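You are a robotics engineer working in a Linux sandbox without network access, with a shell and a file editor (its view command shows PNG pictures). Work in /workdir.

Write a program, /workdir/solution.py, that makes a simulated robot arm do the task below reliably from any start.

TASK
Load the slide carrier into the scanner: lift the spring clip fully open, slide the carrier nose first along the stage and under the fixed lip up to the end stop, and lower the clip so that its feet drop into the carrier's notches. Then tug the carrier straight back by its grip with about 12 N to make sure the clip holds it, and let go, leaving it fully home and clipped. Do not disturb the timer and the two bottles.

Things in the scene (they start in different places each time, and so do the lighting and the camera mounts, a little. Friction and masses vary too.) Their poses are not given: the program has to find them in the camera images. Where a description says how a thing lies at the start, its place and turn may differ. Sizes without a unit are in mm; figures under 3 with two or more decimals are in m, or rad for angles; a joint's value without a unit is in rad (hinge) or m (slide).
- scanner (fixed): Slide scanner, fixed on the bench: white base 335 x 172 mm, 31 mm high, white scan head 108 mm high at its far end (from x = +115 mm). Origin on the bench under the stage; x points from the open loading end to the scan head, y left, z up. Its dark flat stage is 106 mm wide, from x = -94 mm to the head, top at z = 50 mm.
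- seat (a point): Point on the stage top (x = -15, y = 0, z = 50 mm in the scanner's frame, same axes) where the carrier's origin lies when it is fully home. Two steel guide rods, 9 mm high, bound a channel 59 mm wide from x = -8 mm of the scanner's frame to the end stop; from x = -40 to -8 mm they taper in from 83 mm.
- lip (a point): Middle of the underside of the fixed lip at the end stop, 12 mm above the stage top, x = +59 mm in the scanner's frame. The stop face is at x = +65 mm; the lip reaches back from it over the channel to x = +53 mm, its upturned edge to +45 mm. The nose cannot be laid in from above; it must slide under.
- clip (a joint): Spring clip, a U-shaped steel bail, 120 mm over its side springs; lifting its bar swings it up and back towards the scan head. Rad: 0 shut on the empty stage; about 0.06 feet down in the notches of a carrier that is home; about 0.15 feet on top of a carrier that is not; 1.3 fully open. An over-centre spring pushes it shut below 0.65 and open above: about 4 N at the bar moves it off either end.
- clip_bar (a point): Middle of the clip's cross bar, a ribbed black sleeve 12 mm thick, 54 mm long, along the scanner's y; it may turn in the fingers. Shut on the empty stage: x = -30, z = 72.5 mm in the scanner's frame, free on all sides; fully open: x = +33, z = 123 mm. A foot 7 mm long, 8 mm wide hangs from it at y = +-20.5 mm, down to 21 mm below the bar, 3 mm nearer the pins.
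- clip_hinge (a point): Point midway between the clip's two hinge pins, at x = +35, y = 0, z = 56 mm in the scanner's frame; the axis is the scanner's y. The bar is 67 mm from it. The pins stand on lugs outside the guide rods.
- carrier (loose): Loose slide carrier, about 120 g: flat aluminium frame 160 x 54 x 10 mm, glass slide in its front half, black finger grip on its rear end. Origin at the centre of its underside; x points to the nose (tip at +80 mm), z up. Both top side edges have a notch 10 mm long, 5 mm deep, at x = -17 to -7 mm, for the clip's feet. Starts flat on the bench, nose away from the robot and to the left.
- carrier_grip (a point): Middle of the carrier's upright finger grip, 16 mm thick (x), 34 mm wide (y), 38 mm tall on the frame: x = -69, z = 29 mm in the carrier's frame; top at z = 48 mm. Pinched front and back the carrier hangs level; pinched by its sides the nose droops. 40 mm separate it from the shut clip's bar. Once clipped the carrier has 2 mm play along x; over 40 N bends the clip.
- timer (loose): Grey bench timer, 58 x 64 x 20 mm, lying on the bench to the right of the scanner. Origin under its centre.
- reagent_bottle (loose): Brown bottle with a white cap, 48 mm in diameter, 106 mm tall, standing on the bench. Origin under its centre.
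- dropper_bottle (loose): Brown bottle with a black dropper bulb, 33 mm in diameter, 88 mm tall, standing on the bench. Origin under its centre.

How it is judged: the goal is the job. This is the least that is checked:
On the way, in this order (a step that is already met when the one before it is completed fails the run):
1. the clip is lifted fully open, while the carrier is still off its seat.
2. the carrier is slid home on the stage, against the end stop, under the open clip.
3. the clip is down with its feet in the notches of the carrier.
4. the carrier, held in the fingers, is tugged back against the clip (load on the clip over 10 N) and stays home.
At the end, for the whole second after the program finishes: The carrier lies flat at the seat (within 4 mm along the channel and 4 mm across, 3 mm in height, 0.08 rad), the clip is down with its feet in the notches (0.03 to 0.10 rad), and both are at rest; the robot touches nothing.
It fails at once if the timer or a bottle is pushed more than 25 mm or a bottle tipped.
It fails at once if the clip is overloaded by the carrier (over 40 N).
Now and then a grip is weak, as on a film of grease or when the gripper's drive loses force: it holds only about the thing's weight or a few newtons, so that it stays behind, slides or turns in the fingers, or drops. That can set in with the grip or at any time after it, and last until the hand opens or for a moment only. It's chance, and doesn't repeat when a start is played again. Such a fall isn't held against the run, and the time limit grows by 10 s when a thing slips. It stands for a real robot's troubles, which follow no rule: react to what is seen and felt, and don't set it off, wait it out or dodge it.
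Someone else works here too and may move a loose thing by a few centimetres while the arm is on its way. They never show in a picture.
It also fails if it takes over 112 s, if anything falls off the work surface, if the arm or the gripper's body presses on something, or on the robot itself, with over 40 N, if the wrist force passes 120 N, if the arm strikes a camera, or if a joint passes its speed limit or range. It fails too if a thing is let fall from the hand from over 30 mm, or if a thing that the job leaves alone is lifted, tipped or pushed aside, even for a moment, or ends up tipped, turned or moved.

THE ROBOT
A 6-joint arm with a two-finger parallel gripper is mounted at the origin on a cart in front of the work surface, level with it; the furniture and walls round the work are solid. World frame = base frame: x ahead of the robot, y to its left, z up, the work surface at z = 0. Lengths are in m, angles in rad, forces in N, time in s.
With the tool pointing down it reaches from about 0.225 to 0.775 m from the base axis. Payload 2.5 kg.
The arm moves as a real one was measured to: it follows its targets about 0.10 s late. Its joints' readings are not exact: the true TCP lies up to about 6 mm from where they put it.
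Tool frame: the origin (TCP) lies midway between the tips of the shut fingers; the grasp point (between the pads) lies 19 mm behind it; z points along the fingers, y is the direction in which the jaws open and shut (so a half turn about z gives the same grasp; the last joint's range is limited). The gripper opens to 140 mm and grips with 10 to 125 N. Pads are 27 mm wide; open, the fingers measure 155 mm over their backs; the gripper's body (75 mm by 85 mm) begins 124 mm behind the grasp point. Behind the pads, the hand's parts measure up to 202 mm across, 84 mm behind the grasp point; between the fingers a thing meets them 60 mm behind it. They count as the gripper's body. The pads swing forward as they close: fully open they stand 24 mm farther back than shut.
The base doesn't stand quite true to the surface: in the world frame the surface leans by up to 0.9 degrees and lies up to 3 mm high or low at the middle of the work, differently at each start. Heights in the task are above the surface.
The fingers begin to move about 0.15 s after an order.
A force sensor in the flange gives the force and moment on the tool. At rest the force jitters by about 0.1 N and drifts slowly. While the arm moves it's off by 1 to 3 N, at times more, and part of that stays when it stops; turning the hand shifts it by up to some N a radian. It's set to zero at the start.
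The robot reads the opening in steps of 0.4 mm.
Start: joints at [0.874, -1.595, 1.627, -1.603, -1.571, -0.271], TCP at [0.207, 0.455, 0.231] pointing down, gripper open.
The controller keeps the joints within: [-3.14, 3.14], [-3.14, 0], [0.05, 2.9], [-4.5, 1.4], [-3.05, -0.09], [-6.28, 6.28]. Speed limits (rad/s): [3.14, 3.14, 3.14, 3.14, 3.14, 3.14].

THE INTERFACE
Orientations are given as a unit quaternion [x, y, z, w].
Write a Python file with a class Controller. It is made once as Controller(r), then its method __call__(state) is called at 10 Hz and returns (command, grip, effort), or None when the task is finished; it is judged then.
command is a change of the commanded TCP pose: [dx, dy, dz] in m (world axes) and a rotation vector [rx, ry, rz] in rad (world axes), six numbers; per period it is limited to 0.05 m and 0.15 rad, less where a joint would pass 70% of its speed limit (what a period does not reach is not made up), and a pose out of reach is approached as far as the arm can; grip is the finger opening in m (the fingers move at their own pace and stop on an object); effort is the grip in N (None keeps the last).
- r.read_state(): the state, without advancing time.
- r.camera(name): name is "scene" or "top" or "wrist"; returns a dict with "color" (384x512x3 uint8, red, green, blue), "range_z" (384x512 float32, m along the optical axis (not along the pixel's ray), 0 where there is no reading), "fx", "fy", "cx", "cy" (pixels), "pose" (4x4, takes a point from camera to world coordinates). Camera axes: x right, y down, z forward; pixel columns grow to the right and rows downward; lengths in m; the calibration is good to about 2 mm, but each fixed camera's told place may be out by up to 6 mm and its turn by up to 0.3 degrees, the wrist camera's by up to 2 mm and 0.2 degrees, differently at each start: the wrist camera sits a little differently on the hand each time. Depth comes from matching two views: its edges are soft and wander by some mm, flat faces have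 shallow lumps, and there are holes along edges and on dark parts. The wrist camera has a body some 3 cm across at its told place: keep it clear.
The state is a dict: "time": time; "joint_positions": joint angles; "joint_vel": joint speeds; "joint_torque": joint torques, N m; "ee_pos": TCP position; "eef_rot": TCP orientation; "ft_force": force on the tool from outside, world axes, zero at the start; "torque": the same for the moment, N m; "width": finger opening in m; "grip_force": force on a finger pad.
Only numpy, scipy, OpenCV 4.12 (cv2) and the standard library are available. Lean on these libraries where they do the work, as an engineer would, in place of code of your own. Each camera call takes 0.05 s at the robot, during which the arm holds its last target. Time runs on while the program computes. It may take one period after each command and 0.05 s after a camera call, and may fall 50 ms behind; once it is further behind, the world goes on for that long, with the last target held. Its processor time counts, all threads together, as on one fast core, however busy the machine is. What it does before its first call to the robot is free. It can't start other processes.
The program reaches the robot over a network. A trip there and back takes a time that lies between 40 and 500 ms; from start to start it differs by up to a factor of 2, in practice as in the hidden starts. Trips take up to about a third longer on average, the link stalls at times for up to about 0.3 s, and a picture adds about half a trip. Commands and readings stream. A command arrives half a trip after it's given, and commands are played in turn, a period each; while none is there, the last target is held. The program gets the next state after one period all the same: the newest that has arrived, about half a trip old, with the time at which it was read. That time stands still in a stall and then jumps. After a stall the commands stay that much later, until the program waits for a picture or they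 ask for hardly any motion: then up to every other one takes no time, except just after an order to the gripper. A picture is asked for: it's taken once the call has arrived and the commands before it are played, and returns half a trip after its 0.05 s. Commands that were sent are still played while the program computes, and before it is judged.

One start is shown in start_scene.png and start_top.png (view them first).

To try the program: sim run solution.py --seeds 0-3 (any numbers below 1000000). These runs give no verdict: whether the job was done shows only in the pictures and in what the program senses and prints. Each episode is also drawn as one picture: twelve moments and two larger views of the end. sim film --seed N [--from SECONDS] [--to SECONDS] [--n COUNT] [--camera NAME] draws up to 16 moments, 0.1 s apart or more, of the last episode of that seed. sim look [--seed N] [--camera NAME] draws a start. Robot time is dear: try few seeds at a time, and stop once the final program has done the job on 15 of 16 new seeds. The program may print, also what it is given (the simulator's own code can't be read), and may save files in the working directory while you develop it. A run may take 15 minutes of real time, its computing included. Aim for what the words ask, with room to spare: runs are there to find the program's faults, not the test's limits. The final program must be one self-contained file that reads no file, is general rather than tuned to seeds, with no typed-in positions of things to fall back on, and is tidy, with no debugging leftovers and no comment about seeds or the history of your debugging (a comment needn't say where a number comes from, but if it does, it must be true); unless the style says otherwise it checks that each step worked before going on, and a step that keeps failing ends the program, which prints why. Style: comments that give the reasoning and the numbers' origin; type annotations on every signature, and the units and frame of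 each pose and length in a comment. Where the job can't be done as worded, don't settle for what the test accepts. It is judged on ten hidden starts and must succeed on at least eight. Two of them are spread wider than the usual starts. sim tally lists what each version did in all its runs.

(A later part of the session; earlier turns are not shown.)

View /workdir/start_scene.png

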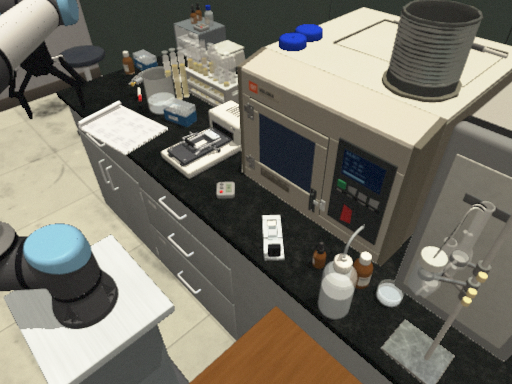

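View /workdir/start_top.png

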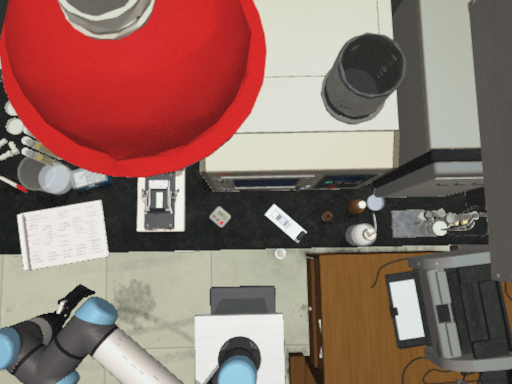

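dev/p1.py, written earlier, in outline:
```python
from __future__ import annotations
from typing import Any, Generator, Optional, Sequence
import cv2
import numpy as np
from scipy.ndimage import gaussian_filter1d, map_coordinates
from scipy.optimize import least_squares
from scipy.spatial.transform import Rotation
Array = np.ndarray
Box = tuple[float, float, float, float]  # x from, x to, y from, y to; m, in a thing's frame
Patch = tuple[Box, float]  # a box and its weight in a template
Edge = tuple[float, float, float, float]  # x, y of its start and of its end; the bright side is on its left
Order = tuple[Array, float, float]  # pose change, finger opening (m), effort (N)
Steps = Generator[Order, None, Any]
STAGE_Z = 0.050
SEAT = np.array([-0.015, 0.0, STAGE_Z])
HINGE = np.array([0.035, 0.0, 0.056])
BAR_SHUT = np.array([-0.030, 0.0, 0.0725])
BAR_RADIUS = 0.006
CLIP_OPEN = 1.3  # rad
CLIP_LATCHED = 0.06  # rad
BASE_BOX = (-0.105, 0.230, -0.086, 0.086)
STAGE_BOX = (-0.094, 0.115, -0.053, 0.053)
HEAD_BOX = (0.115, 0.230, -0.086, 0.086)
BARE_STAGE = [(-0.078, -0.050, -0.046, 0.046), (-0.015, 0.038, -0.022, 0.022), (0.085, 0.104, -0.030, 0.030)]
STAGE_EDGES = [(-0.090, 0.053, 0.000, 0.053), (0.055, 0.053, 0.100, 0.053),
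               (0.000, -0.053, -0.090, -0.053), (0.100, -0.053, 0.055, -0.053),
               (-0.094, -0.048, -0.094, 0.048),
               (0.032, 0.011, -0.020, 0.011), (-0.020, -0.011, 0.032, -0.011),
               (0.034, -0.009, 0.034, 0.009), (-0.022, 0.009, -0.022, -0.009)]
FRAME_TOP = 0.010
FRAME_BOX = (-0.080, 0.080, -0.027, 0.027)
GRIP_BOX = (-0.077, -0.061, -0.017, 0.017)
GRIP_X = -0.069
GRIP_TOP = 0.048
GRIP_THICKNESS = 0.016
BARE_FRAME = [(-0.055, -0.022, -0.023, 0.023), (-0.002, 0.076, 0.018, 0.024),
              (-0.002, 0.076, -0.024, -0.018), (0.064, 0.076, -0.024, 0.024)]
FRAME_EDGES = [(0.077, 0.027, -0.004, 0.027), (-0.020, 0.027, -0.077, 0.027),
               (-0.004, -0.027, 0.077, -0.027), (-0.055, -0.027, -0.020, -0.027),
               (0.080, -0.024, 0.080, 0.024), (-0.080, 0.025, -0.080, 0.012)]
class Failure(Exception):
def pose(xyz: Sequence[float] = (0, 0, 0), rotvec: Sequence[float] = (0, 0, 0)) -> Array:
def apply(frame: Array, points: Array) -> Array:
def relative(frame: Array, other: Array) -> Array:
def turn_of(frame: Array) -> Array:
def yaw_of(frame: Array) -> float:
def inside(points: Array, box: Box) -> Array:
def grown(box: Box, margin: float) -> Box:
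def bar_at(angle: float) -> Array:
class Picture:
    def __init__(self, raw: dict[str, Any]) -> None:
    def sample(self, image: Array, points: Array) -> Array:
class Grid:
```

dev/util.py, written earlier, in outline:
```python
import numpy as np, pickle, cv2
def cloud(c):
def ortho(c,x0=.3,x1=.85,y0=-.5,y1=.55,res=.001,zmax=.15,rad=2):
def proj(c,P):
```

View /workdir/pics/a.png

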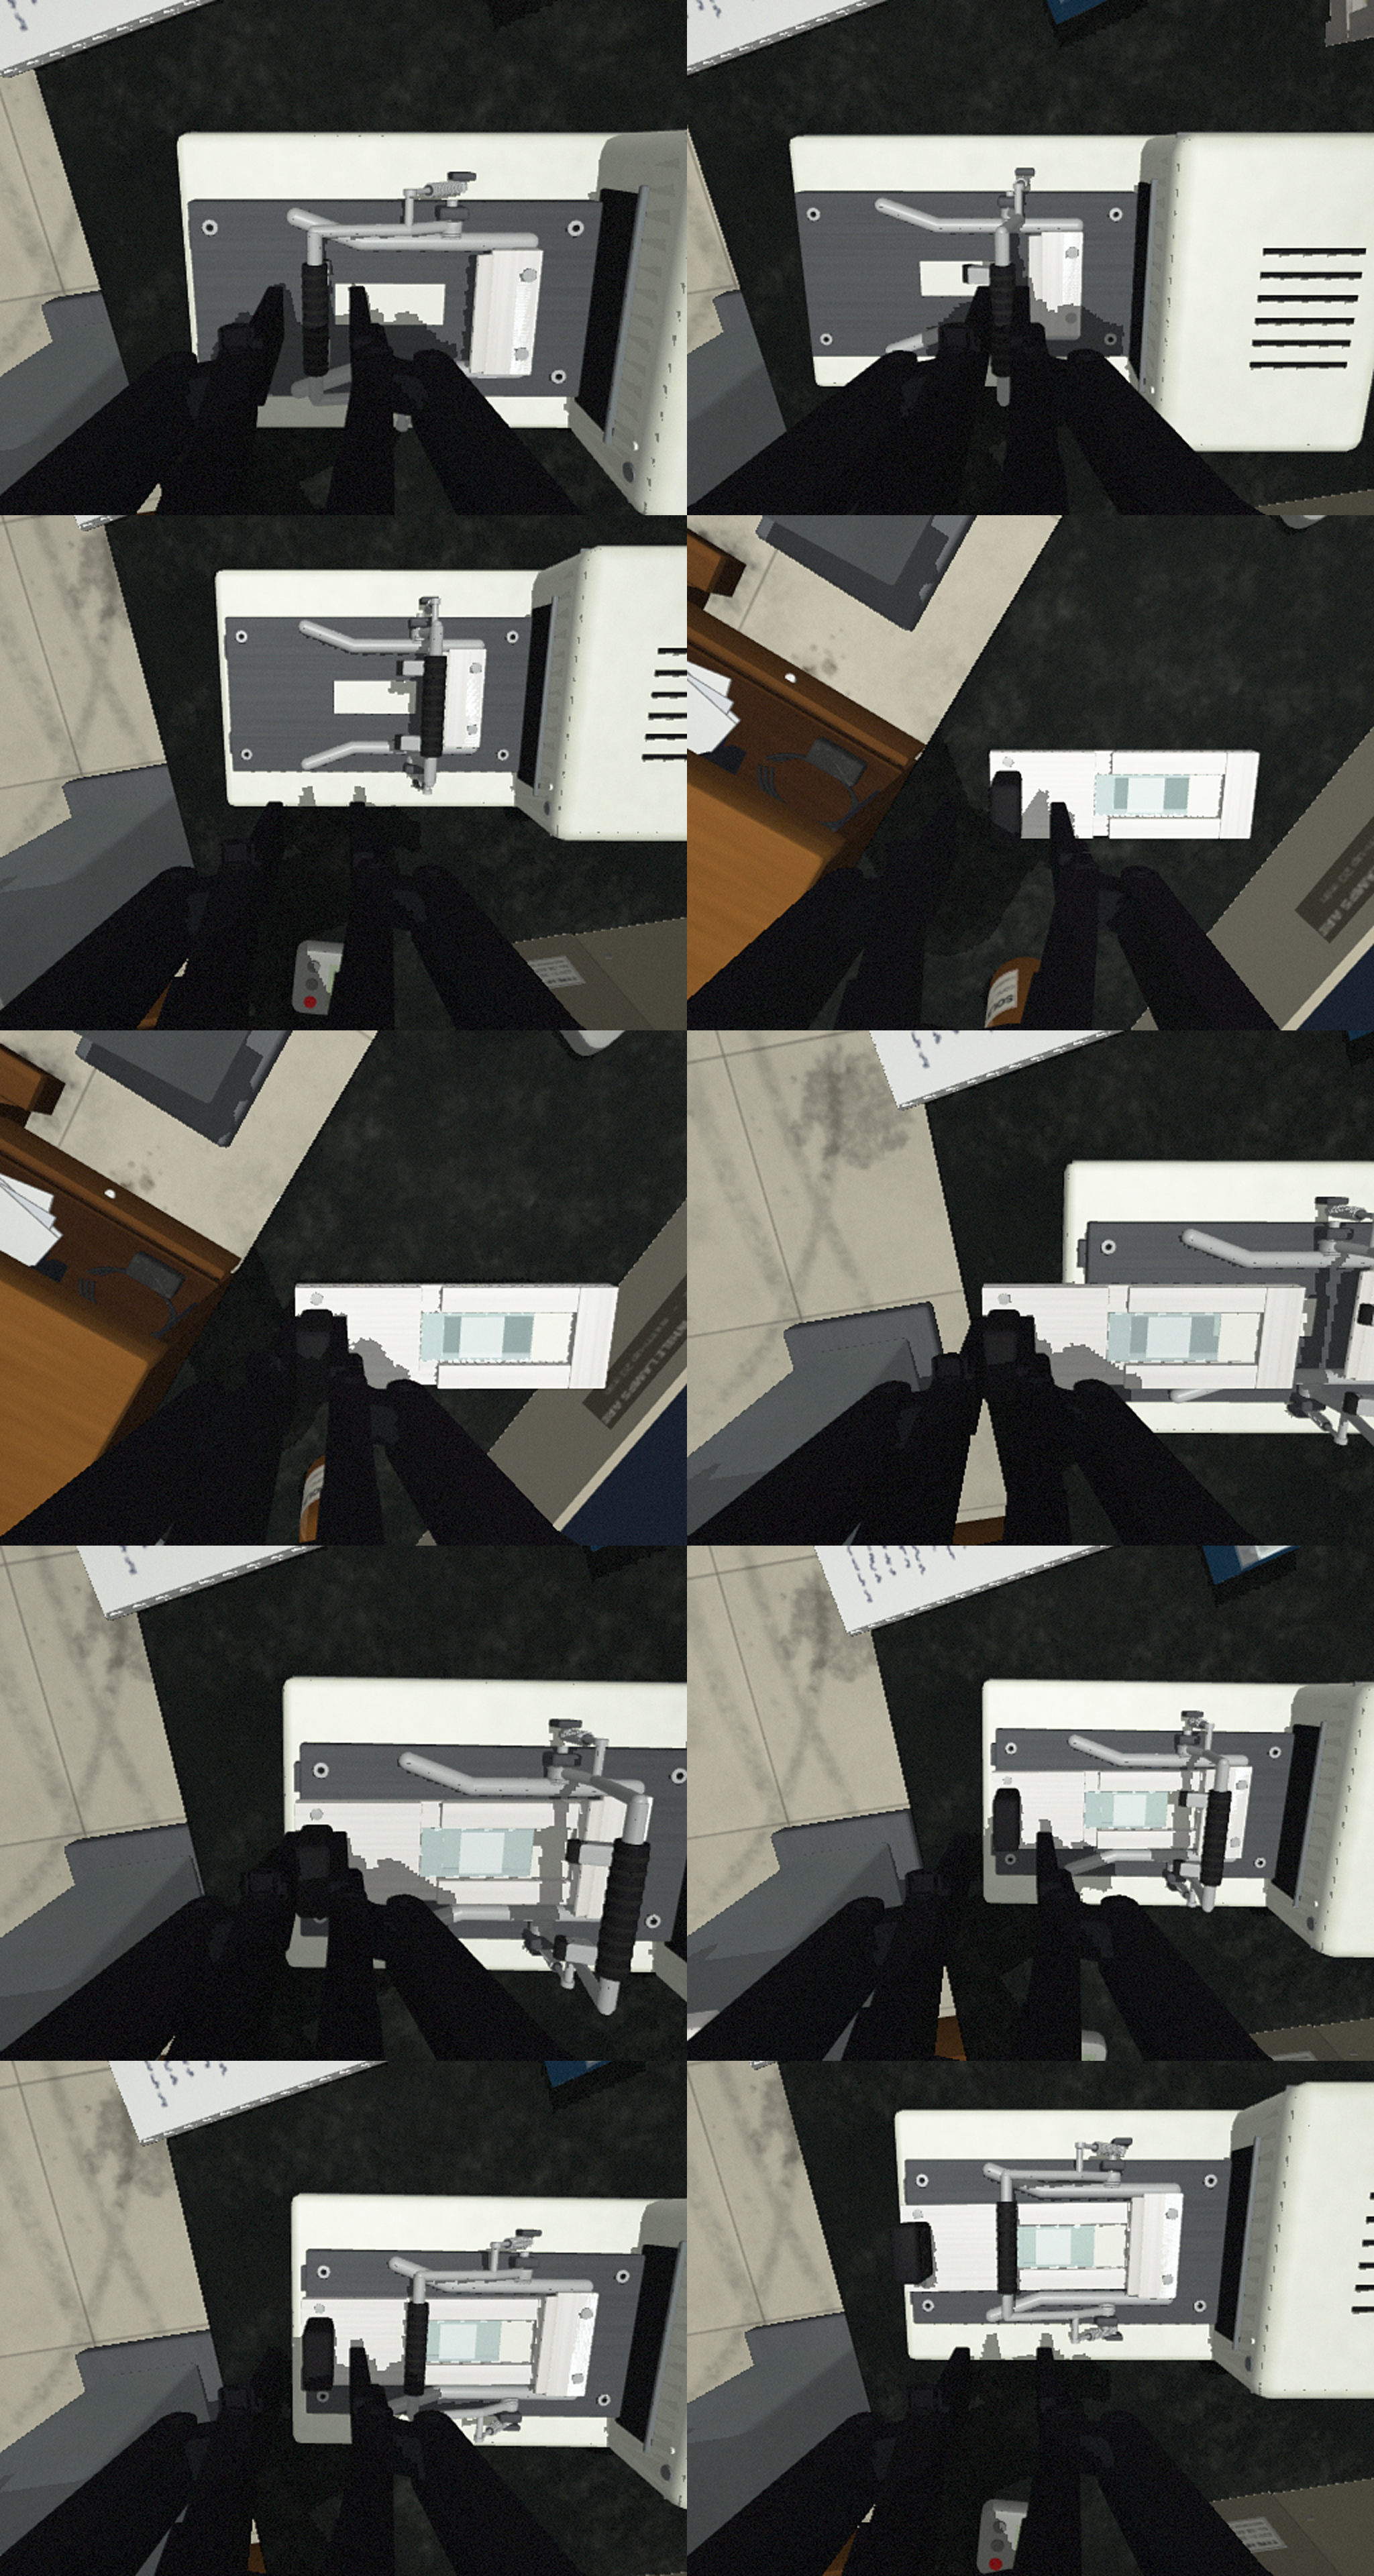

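```bash
cd /workdir; cat > dev/t4.py <<'E'
from p1 import *
import pickle,time
np.set_printoptions(precision=2,suppress=True,linewidth=200,floatmode='fixed')
log,pics=pickle.load(open(f'data/e2.pkl','rb'));S=pics['S']
STRIPS=[(-.078,-.05,.032,.05),(-.078,-.05,-.05,-.032),(.085,.104,-.03,.03),(-.05,.02,.048,.051)]
DOWN=np.array([[0,1,0,0],[1,0,0,0],[0,0,-1,0],[0,0,0,1.]])
for n in('view','atbar','arcend','open','over','low','home','seated','shut','end'):
    p=Picture(pics[n]);f=S
    for a,b in((.004,.004),(.003,.002)):
        f=fit_face(p.points,f,BARE_STAGE if n in('view','atbar','arcend','open') else STRIPS,.05,a);f,sh=fit_edges(p,f,STAGE_EDGES,.05,b)
    d=relative(S,f);print(n,apply(d,np.array([-.06,0,.05]))*1000,turn_of(d)*1000,'%.2f'%sh)
    if n in('over','low','home','seated','shut','end'):
        g=S@pose((-.07,0,.07 if n=='over' else .053)) if n in('over','low') else S@pose(SEAT)
        for a,b in((.004,.004),(.003,.002)):
            g=fit_face(p.points[p.shades>70],g,BARE_FRAME,.01,a);g,sh=fit_edges(p,g,FRAME_EDGES,.01,b)
        d=relative(S,g);print('     carrier',d[:3,3]*1000,turn_of(d)*1000,'%.2f'%sh)
from util import rect
out=[]
for n in('lift','low','end'):
    p=Picture(pics[n]);st=pics[n]['st'];T=pose(st['ee_pos'],Rotation.from_quat(st['eef_rot']).as_rotvec())
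    C=T@DOWN@pose((.069,0,-.016)) if n!='end' else S@pose(SEAT)
    if n!='end':C=measure_carrier(p,C)
    im,h,z=rect(pics[n],apply(C,np.array([0,0,.01])),yaw_of(C),(-.11,.11),(-.06,.06));out.append(np.hstack([im,h]))
cv2.imwrite('pics/a.png',np.vstack(out))
E
python3 dev/t4.py
```

View /workdir/pics/a.png

```text
view [-60.01  -0.01  50.00] [-0.02  0.01  0.09] 0.94
atbar [-58.19   0.55  49.99] [-1.01  0.16  0.02] 0.65
arcend [-58.38  -0.48  50.59] [ 1.58  0.37 -0.40] 0.45
open [-60.18  -0.07  50.05] [-0.30 -0.89  0.42] 0.83
over [-60.71   2.52  48.71] [-6.72  0.79 -0.43] 0.39
     carrier [-69.33  -0.43  69.51] [  0.52   2.57 -13.36] 0.71
low [-62.24   2.48  48.56] [-1.50  1.58 -5.85] 0.42
     carrier [-70.10  -0.03  53.01] [ 0.34 -0.26  0.01] 0.74
home [-61.25   1.45  49.33] [-4.07  0.87 -0.23] 0.42
     carrier [-15.01  -0.12  49.17] [-2.27 -0.02 18.10] 0.66
seated [-61.47   1.46  49.30] [-0.70 -0.76  0.23] 0.55
     carrier [-17.38   0.25  49.33] [ 0.42 -0.07 16.60] 0.68
shut [-61.99   1.51  49.35] [-2.44  0.70 -0.15] 0.58
     carrier [-17.23  -0.06  49.30] [-1.84 -0.58 19.13] 0.70
end [-61.31   0.30  49.99] [ 0.78 -0.08 -0.80] 0.66
     carrier [-15.81  -0.75  50.02] [ 0.17 -1.41 16.13] 0.72
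```

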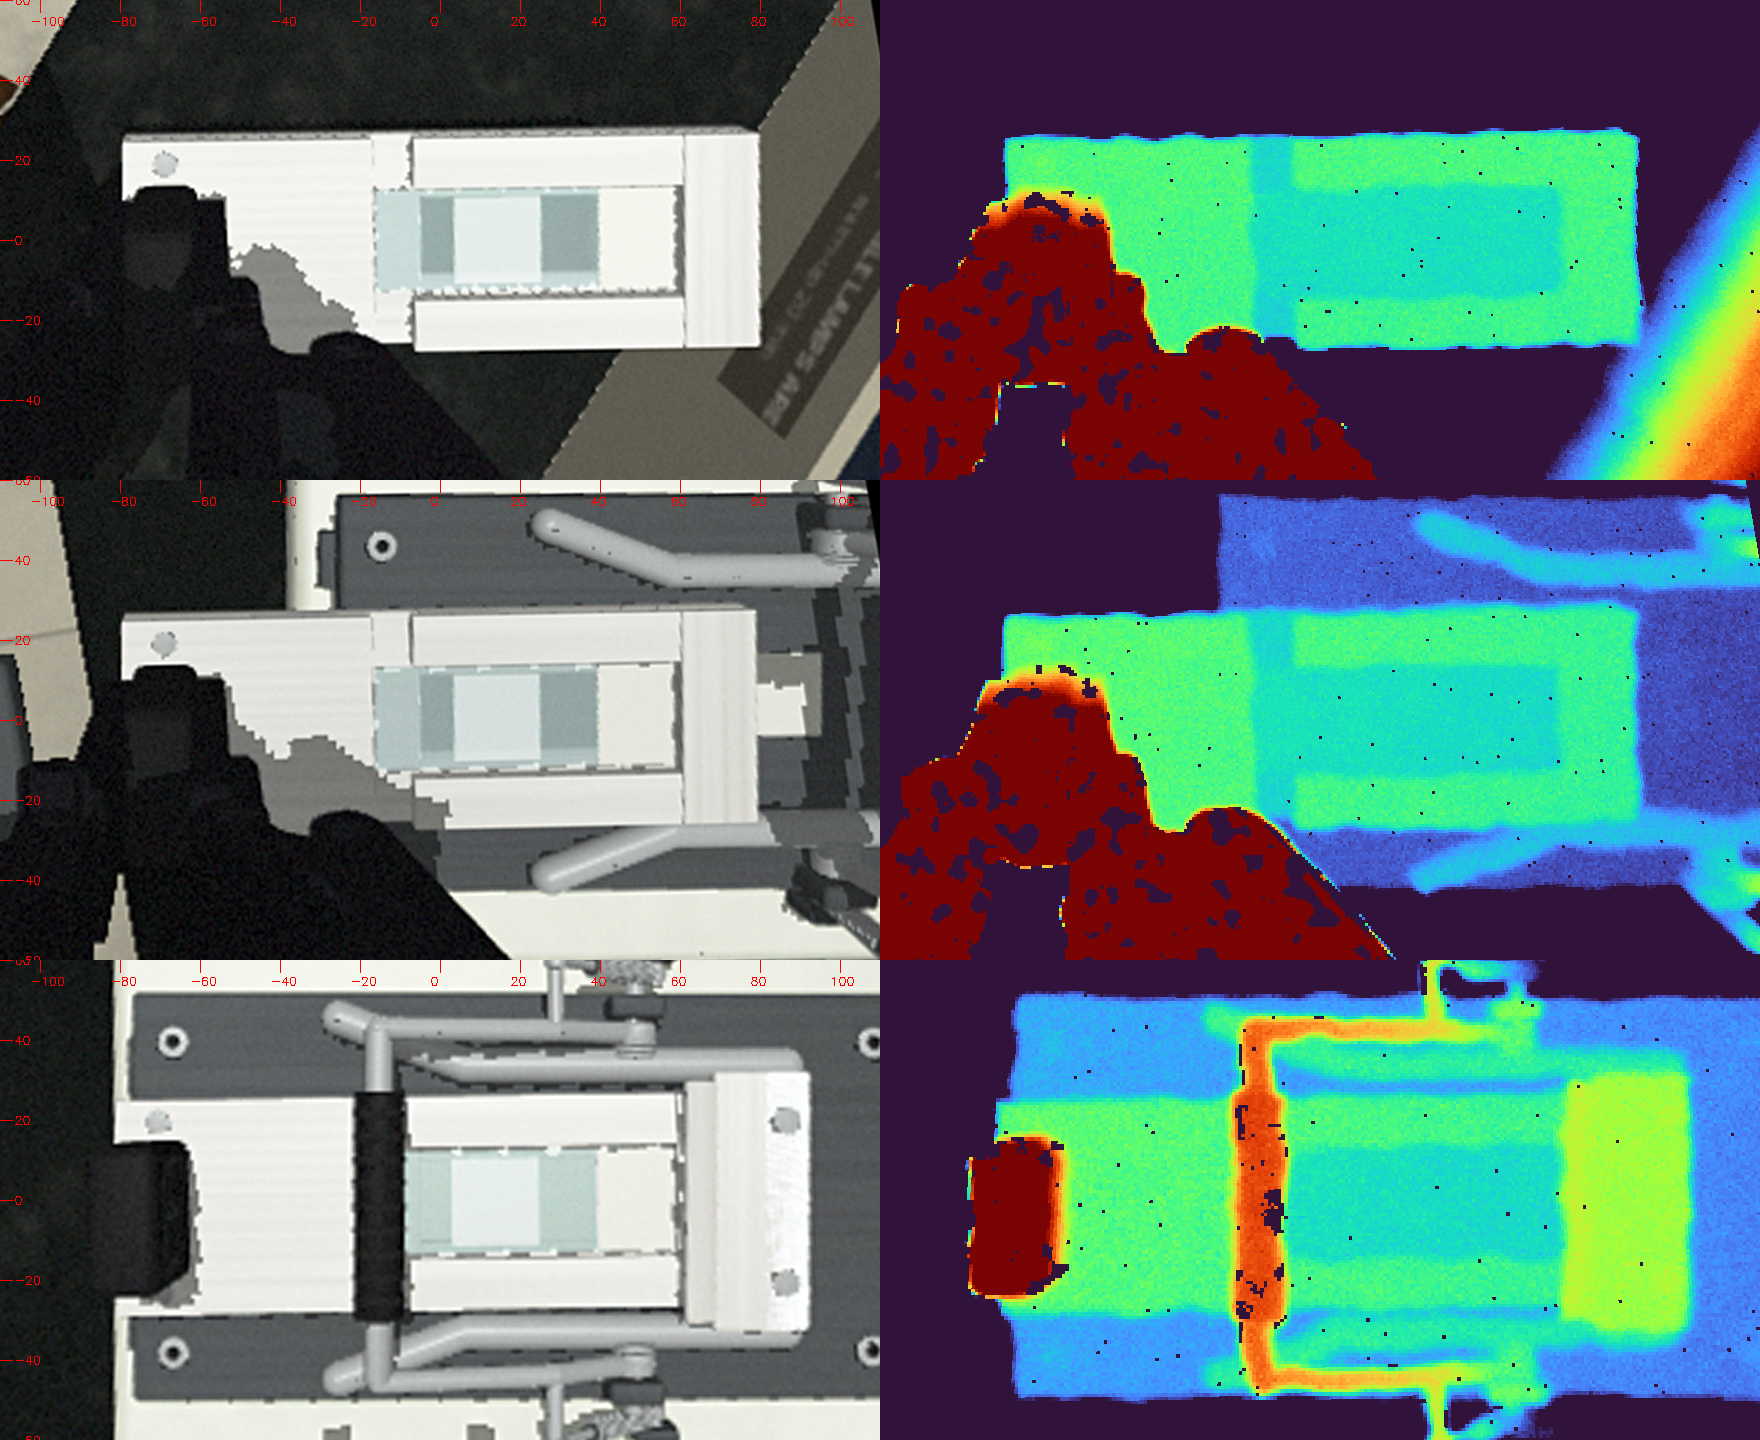

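```bash
cd /workdir; cat > dev/t5.py <<'E'
from p1 import *
import pickle,time
from util import rect
np.set_printoptions(precision=2,suppress=True,linewidth=200,floatmode='fixed')
out=[]
E=[(.0135,-.070,-.010,-.070),(.0135,-.0755,.0135,-.071),(-.010,.070,.0135,.070),(.0135,.071,.0135,.0755)]
E=[(c,d,a,b) for a,b,c,d in [E[0]]]+[(.0135,-.071,.0135,-.0755),(.0135,.070,-.010,.070),(.0135,.0755,.0135,.071)]
for k in range(6):
    d=pickle.load(open(f'data/start{k}.pkl','rb'));st=d['state'];T=pose(st['ee_pos'],Rotation.from_quat(st['eef_rot']).as_rotvec())
    p=Picture(d['wrist'])
    f,s=fit_edges(p,T,E,-.024,.005);r=relative(T,f);print(r[:3,3]*1000,turn_of(r)*1000,s)
    row=[]
    for y in(-.073,.073):
        im,h,z=rect(d['wrist'],apply(T,np.array([0,y,-.024])),yaw_of(T),(-.025,.025),(-.015,.015),res=.000125,grid=False)
        im=np.clip(im.astype(float)*2,0,255).astype(np.uint8)
        cv2.rectangle(im,(200-108,120-24),(200+108,120+24),(0,0,255));row.append(im)
    out.append(np.hstack(row))
cv2.imwrite('pics/a.png',np.hstack([np.vstack(out[:3]),np.vstack(out[3:])]))
E
python3 dev/t5.py
```

View /workdir/pics/a.png

```text
[ 0.43  0.57 -0.00] [ 0.00 -0.00 -0.44] 0.8
[-0.47  1.09  0.00] [-0.00 -0.00 -4.31] 0.9
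[-0.56  1.10  0.00] [0.00 0.00 2.27] 0.95
[ 0.09 -0.75  0.00] [ 0.00 -0.00 -6.58] 0.9
[1.76 0.77 0.00] [-0.00 -0.00 -2.88] 1.0
[2.28 1.23 0.00] [ 0.00 -0.00 -1.20] 0.95
```

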